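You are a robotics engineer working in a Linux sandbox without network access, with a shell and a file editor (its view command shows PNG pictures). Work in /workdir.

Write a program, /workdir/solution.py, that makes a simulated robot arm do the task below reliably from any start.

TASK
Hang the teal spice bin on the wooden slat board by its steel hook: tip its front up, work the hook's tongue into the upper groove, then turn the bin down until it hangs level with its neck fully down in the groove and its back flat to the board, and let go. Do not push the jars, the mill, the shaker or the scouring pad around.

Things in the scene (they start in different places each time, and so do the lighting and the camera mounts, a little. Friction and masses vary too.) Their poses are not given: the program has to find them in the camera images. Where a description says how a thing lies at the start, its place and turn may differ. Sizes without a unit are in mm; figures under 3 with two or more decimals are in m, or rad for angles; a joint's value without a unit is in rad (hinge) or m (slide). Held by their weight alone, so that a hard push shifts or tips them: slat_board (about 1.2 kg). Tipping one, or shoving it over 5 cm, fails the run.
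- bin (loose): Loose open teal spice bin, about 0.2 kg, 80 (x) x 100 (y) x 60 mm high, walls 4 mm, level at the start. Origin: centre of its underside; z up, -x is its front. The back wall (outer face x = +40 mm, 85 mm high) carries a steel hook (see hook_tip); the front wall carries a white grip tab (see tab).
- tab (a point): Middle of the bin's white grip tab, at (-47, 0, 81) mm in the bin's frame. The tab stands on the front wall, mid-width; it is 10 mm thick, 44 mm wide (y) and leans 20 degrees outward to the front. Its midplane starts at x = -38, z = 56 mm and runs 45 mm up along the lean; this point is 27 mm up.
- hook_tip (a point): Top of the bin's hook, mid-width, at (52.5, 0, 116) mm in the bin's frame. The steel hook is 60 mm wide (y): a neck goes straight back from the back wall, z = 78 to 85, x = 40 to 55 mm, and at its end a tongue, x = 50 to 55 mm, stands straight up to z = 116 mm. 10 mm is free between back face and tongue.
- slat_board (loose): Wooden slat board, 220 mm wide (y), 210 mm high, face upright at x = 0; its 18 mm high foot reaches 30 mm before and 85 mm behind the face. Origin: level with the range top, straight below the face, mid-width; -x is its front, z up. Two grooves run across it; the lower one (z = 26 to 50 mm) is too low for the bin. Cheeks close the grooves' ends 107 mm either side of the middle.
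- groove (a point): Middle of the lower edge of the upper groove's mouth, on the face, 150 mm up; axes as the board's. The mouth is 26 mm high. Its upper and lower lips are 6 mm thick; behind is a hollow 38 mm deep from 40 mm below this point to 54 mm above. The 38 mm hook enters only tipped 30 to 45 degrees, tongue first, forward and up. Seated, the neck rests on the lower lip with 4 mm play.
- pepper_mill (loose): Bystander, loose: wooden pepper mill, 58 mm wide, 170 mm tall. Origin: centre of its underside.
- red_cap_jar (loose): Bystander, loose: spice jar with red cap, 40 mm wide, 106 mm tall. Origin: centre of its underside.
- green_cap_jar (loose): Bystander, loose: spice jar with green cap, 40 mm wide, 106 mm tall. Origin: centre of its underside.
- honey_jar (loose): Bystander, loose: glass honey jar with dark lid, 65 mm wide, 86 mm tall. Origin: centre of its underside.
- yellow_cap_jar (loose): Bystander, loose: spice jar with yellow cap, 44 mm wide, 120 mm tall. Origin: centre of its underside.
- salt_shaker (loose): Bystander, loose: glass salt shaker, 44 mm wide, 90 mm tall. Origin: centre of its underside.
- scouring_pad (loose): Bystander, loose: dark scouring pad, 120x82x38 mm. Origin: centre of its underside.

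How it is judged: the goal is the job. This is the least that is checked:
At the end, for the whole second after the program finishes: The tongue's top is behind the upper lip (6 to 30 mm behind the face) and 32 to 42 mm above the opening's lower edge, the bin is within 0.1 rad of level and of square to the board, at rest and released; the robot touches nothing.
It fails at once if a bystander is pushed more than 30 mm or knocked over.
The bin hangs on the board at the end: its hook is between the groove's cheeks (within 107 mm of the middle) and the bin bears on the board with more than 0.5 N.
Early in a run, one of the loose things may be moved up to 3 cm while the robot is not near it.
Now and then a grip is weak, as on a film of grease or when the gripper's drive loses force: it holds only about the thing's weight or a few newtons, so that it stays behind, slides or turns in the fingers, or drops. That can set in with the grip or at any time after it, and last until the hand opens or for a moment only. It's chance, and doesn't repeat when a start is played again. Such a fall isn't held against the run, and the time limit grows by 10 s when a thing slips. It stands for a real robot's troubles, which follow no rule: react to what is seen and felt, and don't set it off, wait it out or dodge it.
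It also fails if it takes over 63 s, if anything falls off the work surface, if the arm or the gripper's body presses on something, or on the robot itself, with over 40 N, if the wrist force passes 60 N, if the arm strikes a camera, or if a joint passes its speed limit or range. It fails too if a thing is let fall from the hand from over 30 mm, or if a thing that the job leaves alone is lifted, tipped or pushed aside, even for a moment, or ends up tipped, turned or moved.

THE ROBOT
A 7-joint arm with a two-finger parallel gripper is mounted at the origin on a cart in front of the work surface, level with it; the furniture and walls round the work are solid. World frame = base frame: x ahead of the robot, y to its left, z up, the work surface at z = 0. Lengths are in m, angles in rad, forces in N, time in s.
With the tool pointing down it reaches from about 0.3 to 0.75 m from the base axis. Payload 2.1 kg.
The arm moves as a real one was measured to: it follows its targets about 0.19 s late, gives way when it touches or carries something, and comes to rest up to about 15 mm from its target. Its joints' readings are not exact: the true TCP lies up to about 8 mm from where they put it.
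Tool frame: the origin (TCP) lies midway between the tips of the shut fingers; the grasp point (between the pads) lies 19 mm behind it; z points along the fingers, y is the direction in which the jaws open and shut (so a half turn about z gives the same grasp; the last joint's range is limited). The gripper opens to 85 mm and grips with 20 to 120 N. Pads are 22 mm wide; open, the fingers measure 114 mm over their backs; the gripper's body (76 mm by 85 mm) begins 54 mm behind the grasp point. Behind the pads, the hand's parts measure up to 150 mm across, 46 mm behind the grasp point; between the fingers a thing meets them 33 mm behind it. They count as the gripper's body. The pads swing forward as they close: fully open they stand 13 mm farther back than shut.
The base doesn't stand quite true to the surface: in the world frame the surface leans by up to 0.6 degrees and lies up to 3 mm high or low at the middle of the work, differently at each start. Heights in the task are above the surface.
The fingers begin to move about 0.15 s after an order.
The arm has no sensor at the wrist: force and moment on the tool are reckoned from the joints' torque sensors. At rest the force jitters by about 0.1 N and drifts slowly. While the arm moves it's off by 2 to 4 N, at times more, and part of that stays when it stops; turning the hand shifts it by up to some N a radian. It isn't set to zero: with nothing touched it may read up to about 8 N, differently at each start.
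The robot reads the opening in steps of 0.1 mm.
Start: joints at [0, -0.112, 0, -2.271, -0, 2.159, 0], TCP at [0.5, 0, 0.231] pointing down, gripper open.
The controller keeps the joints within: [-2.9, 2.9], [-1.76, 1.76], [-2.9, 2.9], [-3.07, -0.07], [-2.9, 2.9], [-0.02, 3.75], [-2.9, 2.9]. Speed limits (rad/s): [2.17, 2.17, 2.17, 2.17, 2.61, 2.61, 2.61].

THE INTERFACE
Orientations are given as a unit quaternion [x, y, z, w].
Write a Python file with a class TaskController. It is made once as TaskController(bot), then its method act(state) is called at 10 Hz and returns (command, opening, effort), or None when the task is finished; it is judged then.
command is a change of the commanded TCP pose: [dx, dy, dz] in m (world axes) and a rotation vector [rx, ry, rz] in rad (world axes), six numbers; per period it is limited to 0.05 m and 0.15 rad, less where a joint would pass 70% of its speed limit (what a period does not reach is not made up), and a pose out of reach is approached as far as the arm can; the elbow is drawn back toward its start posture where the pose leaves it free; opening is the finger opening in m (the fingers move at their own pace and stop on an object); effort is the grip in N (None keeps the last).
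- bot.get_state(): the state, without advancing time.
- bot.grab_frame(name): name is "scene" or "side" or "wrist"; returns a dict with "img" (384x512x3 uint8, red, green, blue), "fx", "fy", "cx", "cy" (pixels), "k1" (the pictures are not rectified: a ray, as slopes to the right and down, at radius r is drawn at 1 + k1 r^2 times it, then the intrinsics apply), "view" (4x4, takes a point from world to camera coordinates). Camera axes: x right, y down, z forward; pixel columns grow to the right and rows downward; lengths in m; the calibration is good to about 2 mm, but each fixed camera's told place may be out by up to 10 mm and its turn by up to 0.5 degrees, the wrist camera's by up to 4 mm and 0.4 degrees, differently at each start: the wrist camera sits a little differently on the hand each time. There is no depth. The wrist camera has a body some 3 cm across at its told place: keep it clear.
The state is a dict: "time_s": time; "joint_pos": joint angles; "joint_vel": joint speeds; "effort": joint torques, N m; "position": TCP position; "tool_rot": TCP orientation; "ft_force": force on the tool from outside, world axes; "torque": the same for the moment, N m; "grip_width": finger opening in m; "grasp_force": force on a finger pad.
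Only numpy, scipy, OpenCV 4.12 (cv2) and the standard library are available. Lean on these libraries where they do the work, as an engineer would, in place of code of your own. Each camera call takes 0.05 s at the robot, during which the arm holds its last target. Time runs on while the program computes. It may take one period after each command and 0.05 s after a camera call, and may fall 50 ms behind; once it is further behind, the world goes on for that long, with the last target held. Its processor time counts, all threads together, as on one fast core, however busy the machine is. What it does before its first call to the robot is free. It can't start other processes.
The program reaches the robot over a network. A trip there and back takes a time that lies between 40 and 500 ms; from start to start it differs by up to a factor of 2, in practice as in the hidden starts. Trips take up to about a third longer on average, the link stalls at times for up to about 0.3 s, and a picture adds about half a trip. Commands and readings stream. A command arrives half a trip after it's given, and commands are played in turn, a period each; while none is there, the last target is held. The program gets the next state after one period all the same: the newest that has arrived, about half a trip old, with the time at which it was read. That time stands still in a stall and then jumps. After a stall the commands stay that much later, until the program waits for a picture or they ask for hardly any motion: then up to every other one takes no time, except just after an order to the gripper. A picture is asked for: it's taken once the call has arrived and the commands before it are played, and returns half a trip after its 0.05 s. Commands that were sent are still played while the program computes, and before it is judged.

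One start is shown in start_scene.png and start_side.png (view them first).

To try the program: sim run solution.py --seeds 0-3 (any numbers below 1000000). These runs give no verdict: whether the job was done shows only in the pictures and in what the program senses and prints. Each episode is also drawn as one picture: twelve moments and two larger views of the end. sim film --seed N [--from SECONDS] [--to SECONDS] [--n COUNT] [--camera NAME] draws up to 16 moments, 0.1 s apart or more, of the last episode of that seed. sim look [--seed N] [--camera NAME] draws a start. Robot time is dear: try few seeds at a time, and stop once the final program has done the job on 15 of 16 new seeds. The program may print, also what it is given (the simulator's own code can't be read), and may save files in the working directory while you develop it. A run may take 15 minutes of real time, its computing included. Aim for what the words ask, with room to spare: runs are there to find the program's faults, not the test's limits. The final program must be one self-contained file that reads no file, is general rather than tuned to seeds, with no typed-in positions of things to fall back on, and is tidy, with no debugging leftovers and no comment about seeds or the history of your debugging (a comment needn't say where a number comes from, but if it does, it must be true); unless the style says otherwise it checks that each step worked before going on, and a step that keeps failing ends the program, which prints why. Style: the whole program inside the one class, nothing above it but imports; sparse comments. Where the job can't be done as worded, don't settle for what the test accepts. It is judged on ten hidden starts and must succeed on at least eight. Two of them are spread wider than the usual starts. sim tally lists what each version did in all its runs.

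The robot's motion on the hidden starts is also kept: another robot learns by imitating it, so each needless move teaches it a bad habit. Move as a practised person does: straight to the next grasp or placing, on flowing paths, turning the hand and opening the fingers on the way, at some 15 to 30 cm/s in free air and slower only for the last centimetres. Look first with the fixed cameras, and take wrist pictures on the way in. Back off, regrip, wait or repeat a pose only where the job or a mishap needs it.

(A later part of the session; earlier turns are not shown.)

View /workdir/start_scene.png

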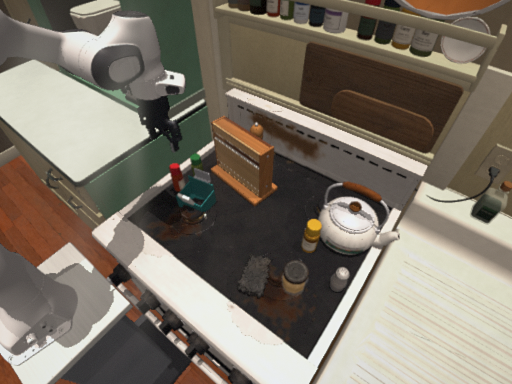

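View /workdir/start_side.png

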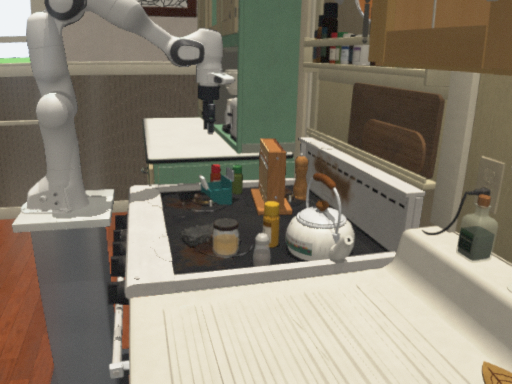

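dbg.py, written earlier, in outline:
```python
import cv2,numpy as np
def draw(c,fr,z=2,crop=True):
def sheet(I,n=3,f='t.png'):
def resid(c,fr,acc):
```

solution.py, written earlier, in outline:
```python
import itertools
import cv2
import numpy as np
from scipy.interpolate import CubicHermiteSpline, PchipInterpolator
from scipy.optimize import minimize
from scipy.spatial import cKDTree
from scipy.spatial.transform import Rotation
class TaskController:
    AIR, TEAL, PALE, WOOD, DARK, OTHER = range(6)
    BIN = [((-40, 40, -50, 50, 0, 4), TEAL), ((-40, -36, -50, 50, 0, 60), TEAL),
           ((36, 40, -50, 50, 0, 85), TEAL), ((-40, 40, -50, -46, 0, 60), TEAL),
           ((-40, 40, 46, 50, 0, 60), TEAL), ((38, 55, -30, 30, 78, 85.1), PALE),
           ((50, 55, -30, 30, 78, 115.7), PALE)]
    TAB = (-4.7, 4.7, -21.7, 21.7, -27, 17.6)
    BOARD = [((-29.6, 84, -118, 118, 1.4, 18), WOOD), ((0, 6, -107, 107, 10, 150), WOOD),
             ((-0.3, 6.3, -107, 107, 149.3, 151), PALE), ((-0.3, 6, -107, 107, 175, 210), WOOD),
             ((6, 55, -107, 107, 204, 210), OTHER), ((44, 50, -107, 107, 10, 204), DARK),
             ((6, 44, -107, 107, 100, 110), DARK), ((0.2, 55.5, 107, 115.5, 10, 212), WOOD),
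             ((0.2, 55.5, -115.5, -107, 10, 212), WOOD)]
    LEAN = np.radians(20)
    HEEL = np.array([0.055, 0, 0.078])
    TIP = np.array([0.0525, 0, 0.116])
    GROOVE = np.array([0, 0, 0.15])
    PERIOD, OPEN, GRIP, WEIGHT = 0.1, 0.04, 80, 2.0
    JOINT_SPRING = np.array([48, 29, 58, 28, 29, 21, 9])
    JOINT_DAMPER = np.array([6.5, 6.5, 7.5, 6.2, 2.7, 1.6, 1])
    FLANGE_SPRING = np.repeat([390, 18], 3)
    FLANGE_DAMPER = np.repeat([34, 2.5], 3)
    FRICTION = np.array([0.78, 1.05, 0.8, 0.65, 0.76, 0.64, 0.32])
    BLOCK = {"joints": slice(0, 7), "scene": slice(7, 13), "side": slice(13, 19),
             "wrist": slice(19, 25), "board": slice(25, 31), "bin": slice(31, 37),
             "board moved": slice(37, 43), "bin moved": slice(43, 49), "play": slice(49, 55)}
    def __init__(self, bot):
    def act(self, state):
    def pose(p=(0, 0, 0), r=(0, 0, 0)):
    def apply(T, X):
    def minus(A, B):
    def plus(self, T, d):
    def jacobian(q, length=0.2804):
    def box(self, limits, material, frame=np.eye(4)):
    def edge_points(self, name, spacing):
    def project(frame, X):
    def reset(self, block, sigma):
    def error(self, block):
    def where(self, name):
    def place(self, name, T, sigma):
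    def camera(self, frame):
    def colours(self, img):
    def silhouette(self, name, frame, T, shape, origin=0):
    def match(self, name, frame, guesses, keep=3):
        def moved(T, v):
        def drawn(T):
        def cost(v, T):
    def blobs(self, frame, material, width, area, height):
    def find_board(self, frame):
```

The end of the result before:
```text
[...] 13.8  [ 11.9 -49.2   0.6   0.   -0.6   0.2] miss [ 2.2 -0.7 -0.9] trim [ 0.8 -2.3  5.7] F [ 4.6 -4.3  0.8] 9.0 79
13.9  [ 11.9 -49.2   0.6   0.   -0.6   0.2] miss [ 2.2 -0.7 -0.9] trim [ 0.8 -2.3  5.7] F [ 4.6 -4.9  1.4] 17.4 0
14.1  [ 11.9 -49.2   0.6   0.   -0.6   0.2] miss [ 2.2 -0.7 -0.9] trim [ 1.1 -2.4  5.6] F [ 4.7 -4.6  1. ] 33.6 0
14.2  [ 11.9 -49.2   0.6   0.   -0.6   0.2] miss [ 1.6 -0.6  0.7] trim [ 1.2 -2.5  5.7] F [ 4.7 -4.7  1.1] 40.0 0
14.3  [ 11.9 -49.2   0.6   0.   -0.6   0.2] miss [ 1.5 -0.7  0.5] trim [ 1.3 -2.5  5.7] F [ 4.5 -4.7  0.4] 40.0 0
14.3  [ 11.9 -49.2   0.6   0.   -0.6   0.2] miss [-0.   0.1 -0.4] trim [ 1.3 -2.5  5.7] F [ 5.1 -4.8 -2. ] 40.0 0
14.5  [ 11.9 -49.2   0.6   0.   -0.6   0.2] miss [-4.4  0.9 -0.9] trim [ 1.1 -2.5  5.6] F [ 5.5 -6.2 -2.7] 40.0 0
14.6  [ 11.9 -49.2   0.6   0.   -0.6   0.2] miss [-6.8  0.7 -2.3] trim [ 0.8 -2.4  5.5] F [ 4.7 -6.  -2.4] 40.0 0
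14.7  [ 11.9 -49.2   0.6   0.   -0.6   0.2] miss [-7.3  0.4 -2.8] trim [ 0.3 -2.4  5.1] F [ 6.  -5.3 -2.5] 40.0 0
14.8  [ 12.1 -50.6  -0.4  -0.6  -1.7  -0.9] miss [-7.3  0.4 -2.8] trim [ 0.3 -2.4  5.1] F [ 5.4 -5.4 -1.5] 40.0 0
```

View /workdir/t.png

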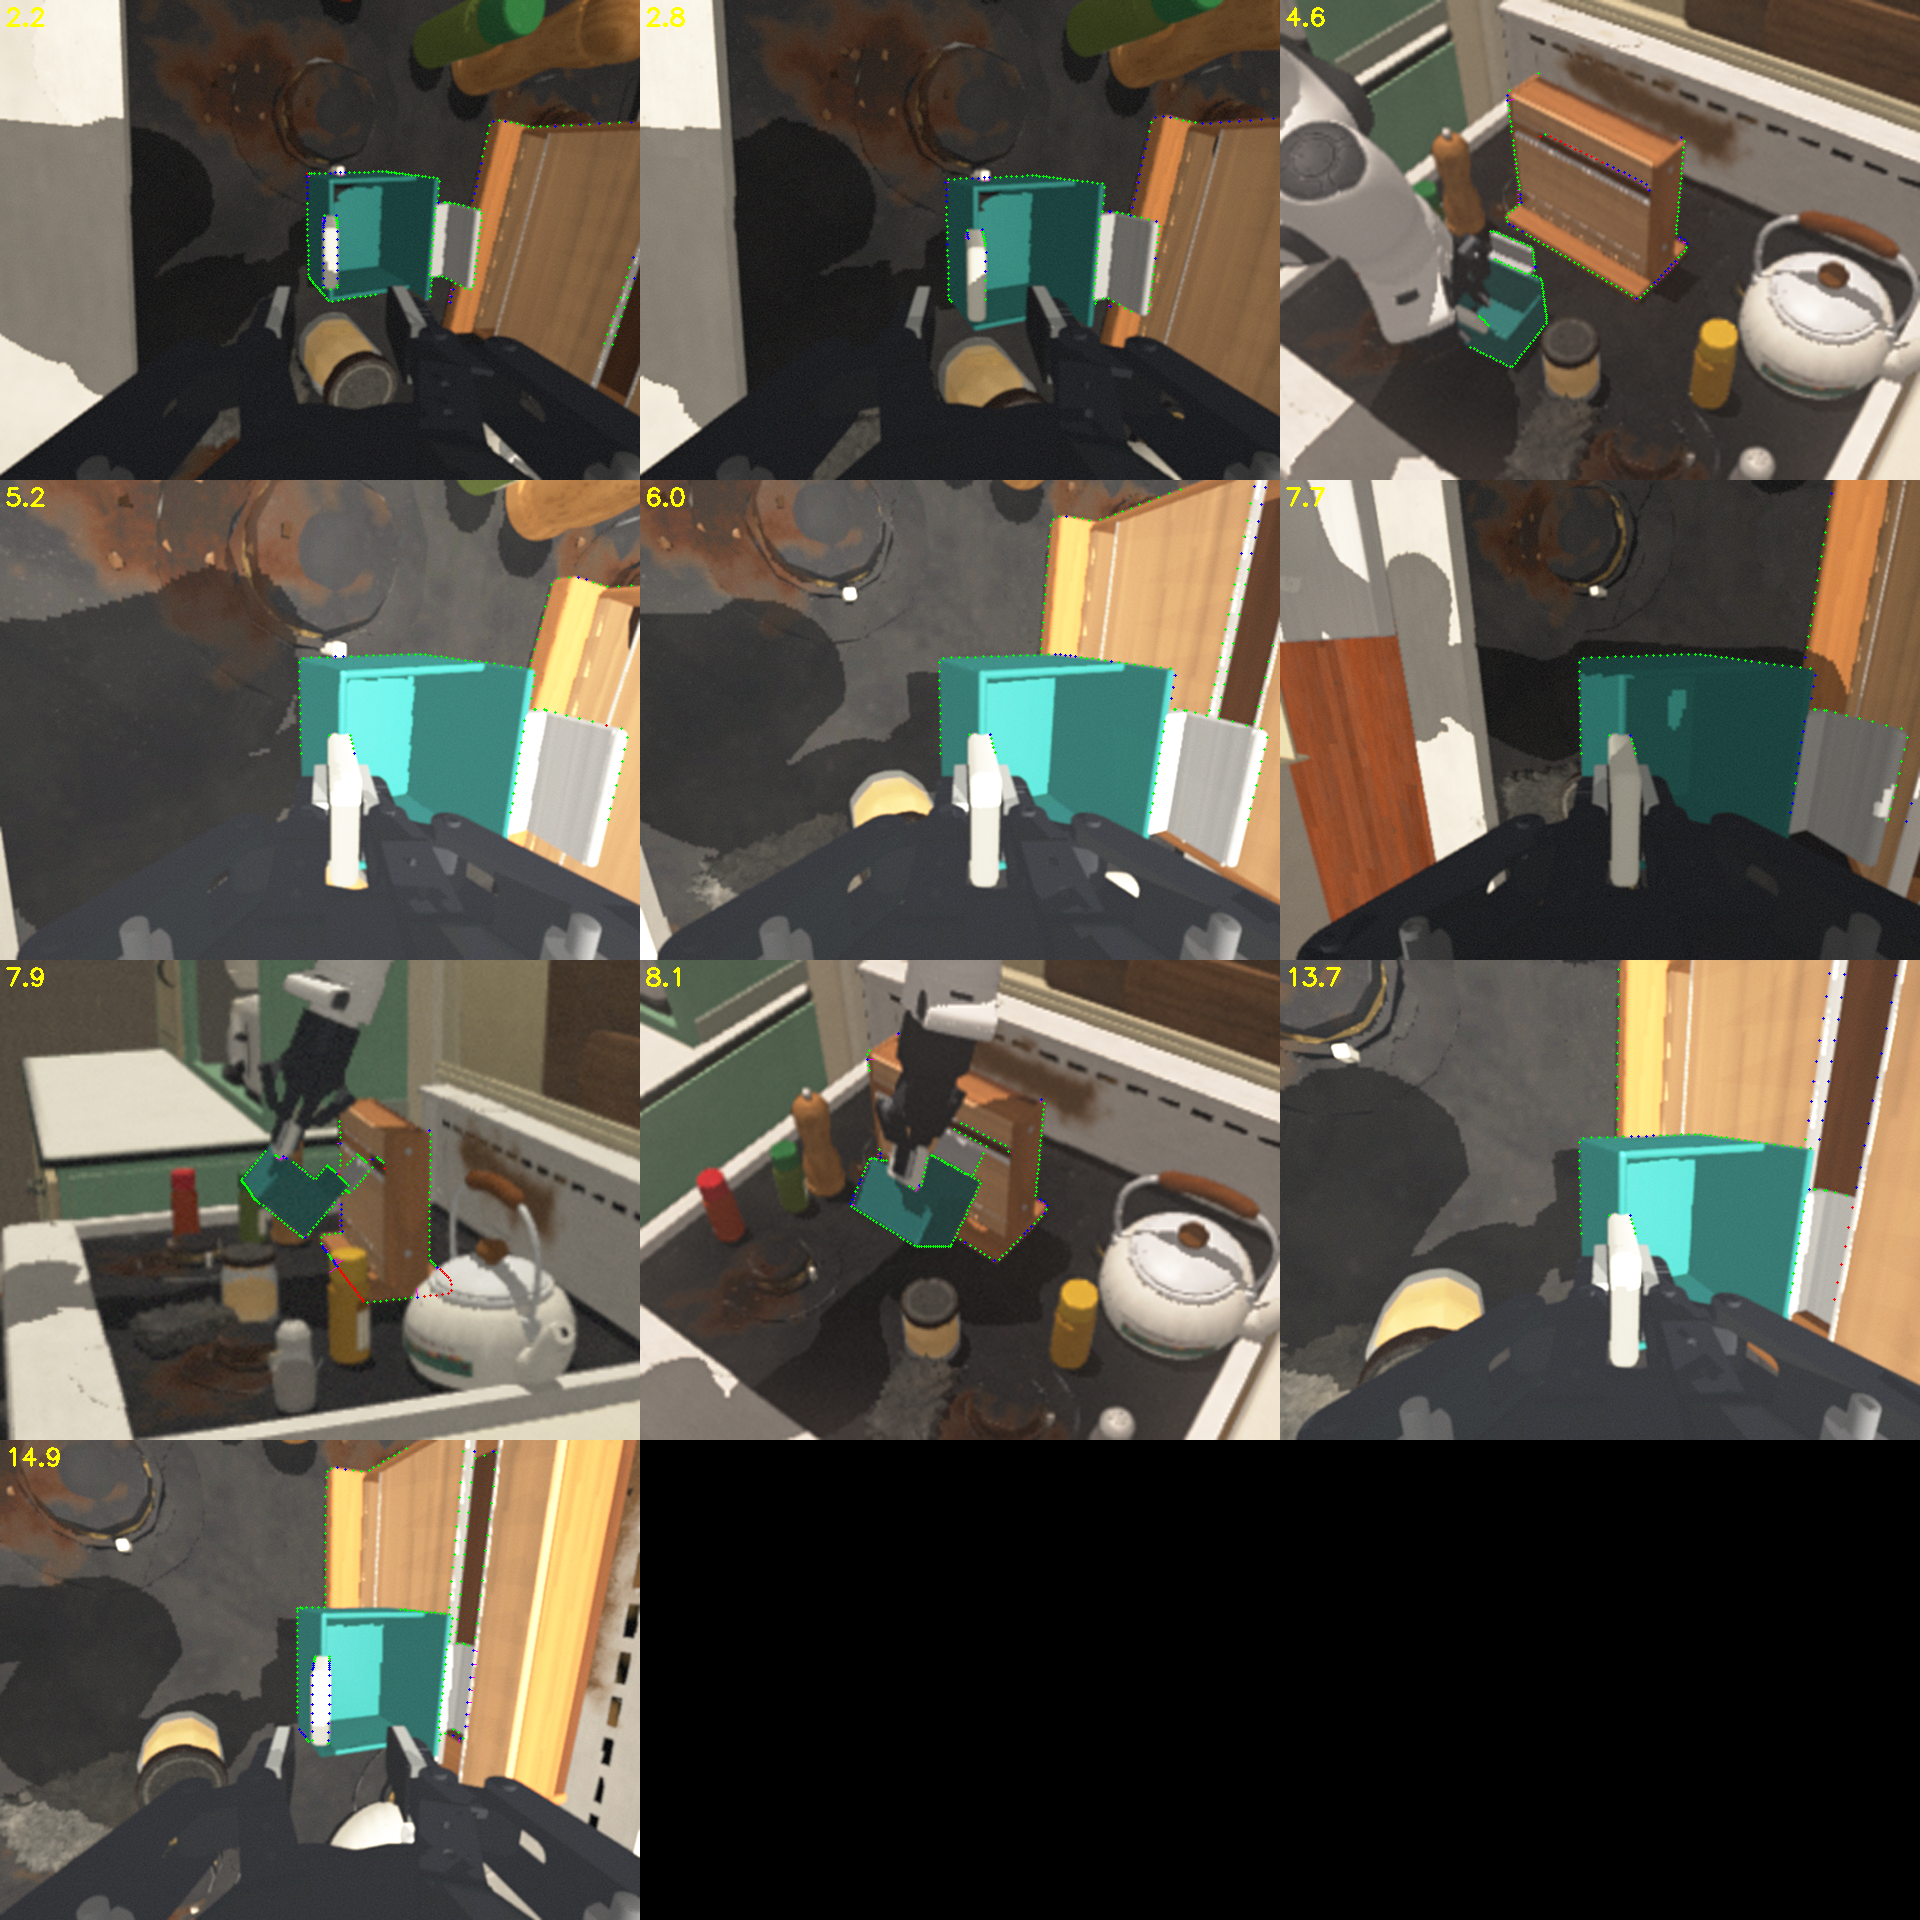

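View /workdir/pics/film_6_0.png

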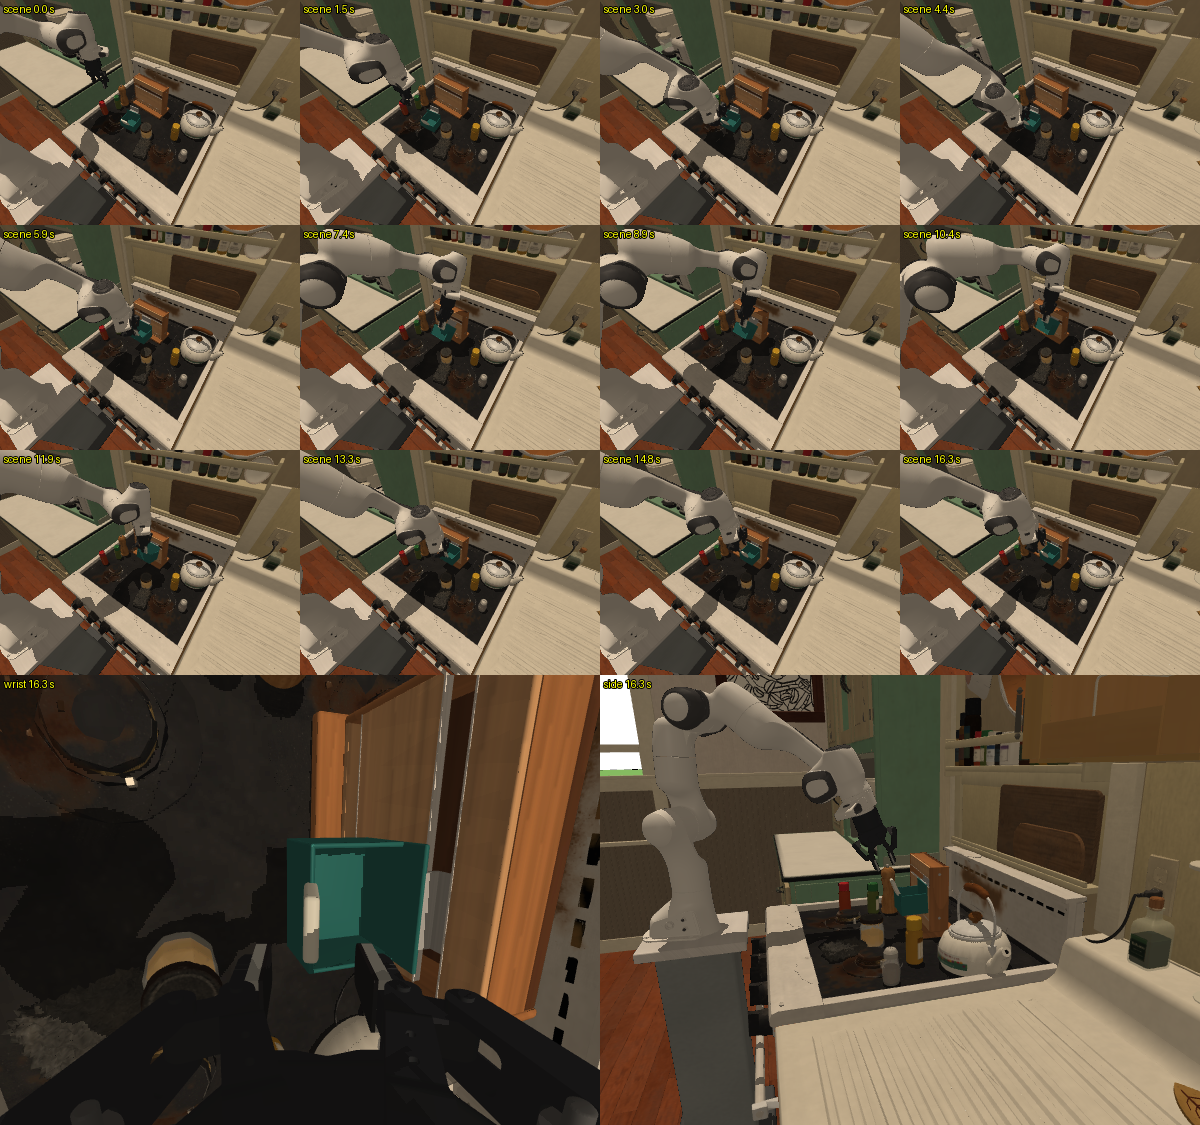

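```bash
cd /workdir; cat > obs.py <<'E'
import sys,pickle
from solution import *
from dbg import *
def prep(c,f): f['smooth']=cv2.GaussianBlur(np.float32(f['img']),(0,0),.6);f['colours']=c.colours(f['img'])
def viz(c,f,txt):
    im=cv2.resize(f['img'][95:335,110:370,::-1],None,fx=1.5,fy=1.5);V=c.camera(f)['world']
    for g,h in zip(c.grid,c.heights):
        if h: cv2.circle(im,tuple(((c.project(f,c.apply(V,np.r_[g,0]))-(110,95))*1.5).astype(int).tolist()),1,(0,255,255) if h<.15 else (255,0,255),-1)
    return cv2.putText(im,txt,(5,20),0,.6,(0,0,255),2)
I=[]
for n in sys.argv[1:]:
    if n=='look': continue
    log,F,ev,hts=pickle.load(open('d/%s.pk'%n,'rb'));c=TaskController(None)
    for f in [f for f in F if f['name']=='scene'][:2]:
        prep(c,f);c.x,c.anchor,c.held=f['snap'];c.map_bystanders(f);c.choose_tilt();r=c.choose_route(c.where('bin'));I.append(viz(c,f,f'{n} {c.spot:.3f} {r}'))
if 'look' in sys.argv:
    # stills carry no calibration: recover it roughly by matching to a calibrated frame on the range plane
    log,F,ev,hts=pickle.load(open('d/r56021.pk','rb'));f0=F[0];sift=cv2.SIFT_create(contrastThreshold=.01);k0,d0=sift.detectAndCompute(f0['img'],None)
    for i,p in enumerate(open('l.txt')):
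        img=cv2.imread(p.strip())[...,::-1].copy();k,d=sift.detectAndCompute(img,None);m=[a for a,b in cv2.BFMatcher().knnMatch(d,d0,k=2) if a.distance<.8*b.distance and 100<k[a.queryIdx].pt[0]<420 and k[a.queryIdx].pt[1]>80]
        H=cv2.findHomography(np.float32([k[a.queryIdx].pt for a in m]),np.float32([k0[a.trainIdx].pt for a in m]),cv2.RANSAC,2.5)[0]
        f=dict(f0,img=cv2.warpPerspective(img,H,(512,384)));c=TaskController(None);prep(c,f)
        try:
            for n,T in(('board',c.find_board(f)),('bin',c.find_bin(f))): c.place(n,T,[.02,.02,.003,.006,.006,.1])
            fit=c.refine(f);c.map_bystanders(f);c.choose_tilt();r=c.choose_route(c.where('bin'));c.choose_tilt()
        except Exception as e: print(i+4,'ERR',e);continue
        print(i+4,np.array(list(fit.values()))*100,*[c.minus(c.where(n),np.eye(4))[[0,1,5]]*[1e3,1e3,57.3] for n in c.anchor],round(np.degrees(c.tilt)),round(c.spot,3),r);I.append(viz(c,f,f'{i+4} {c.spot:.3f} {r}'))
sheet(I[:30],min(len(I),6))
E
OMP_NUM_THREADS=1 python3 obs.py r56021 look
```

View /workdir/t.png

```text
4 [90.8 65.3] [ 717.5 -136.4   -9.3] [ 453.9 -146.4  -18.8] 43 0.0 [0.195, 1]
5 [93.7 72.7] [ 685.4 -228.7   -4.5] [ 453.4 -300.8  -21.8] 43 0.0 [0.1, 0]
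6 [93.5 55.3] [ 724.7 -209.6    4.8] [ 580.9 -265.8   -2.2] 41 0.0 [0.1, 0]
7 [94.3 89.7] [ 663.1 -229.2   -5.9] [ 546.5 -118.5    7.3] 43 -0.025 [0.1, 0]
8 [98.8 83.2] [ 703.1 -138.6    7.6] [ 542.3 -162.1    6.7] 43 0.0 [0.1, 0]
9 [100.   74.3] [ 684.2 -226.3   -9.4] [ 589.2 -149.2   -2.8] 43 0.0 [0.1, 0]
10 [100.   95.8] [ 732.6 -109.6   -0.6] [ 520.1 -302.4  -16.5] 42 -0.05 [0.195, 0]
11 [99.1 90. ] [ 701.8 -184.6  -10.7] [ 580.  -206.4  -30.9] 43 0.0 [0.1, 0]
12 [91.1 65.8] [ 663.7 -158.4   -6. ] [ 508.3 -160.7  -14.2] 43 0.0 [0.1, 0]
13 [100.  89.] [ 658.8 -184.5   -5. ] [ 538.5 -211.   -21.8] 43 0.0 [0.1, 0]
14 [100.   77.8] [ 711.5 -139.6    8.9] [ 548.1 -199.6   -1.4] 43 0.0 [0.1, 0]
15 [91.2 75.8] [ 630.  -218.3   -8.9] [ 436.9 -168.2   10.8] 43 0.0 [0.1, 0]
16 [95.9 84.3] [ 721.5 -124.2   -3.1] [ 433.8 -168.6   26.1] 43 0.0 [0.1, 0]
17 [100.   31.2] [ 685.4 -238.8   24.7] [ 486.8 -270.9    5.5] 43 0.05 [0.195, 1]
18 [82.9 75.4] [ 690.  -213.6   -1.9] [536.8 -73.7 -16.4] 43 0.0 [0.195, 1]
19 [98.6 84.2] [ 698.5 -162.4   -0.9] [ 516.2 -224.1  -17.1] 43 0.0 [0.1, 0]
20 [100.   92.8] [ 660.2 -103.3    1.4] [ 548.8 -304.7   16.3] 43 0.0 [0.1, 0]
21 [95.3 62.2] [ 652.9 -180.8   -9.3] [ 442.1 -210.6  -21.1] 43 0.0 [0.1, 0]
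22 [96.5 78.7] [ 718.5 -158.9    4.1] [ 508.3 -205.4   -4.7] 43 0.0 [0.1, 0]
23 [93.5 83.2] [ 735.2 -137.6   -1.2] [ 544.7 -111.1  -13.1] 42 -0.025 [0.195, 1]
24 [92.3 94.4] [ 660.1 -231.3    0.7] [467.7 -78.3   4. ] 43 0.0 [0.1, 0]
25 [89.  92.2] [ 661.4 -164.4   -3.1] [ 505.1 -135.6   23. ] 43 -0.05 [0.1, 0]
26 [98.6 63.2] [ 634.9 -176.2    5.7] [ 521.2 -192.   -16.6] 43 0.0 [0.1, 0]
27 [99.3 70.8] [ 728.7 -170.8   -1.2] [ 599.5 -187.9  -11.1] 42 0.0 [0.1, 0]
28 [100.   74.3] [ 677.2 -221.1   -9.5] [ 525.5 -304.6   21.5] 43 0.0 [0.1, 0]
29 [100.   44.1] [ 702.8 -212.2    5.3] [ 542.3 -252.1    2.3] 43 0.05 [0.14, 1]
30 [100.   67.5] [ 671.4 -145.3    4. ] [ 528.  -223.1  -32.5] 43 0.0 [0.1, 0]
31 [97.4 79.5] [ 728.3 -180.2   -0.6] [ 497.  -269.3  -10.1] 42 0.0 [0.1, 0]
32 [84.6 74.4] [ 689.3 -189.6   -3.9] [ 447.6 -146.9   -0.7] 43 -0.05 [0.14, 1]
33 [94.6 72.5] [ 679.9 -147.2   -4.4] [ 505.  -328.5  -20.1] 43 -0.05 [0.14, 0]
```

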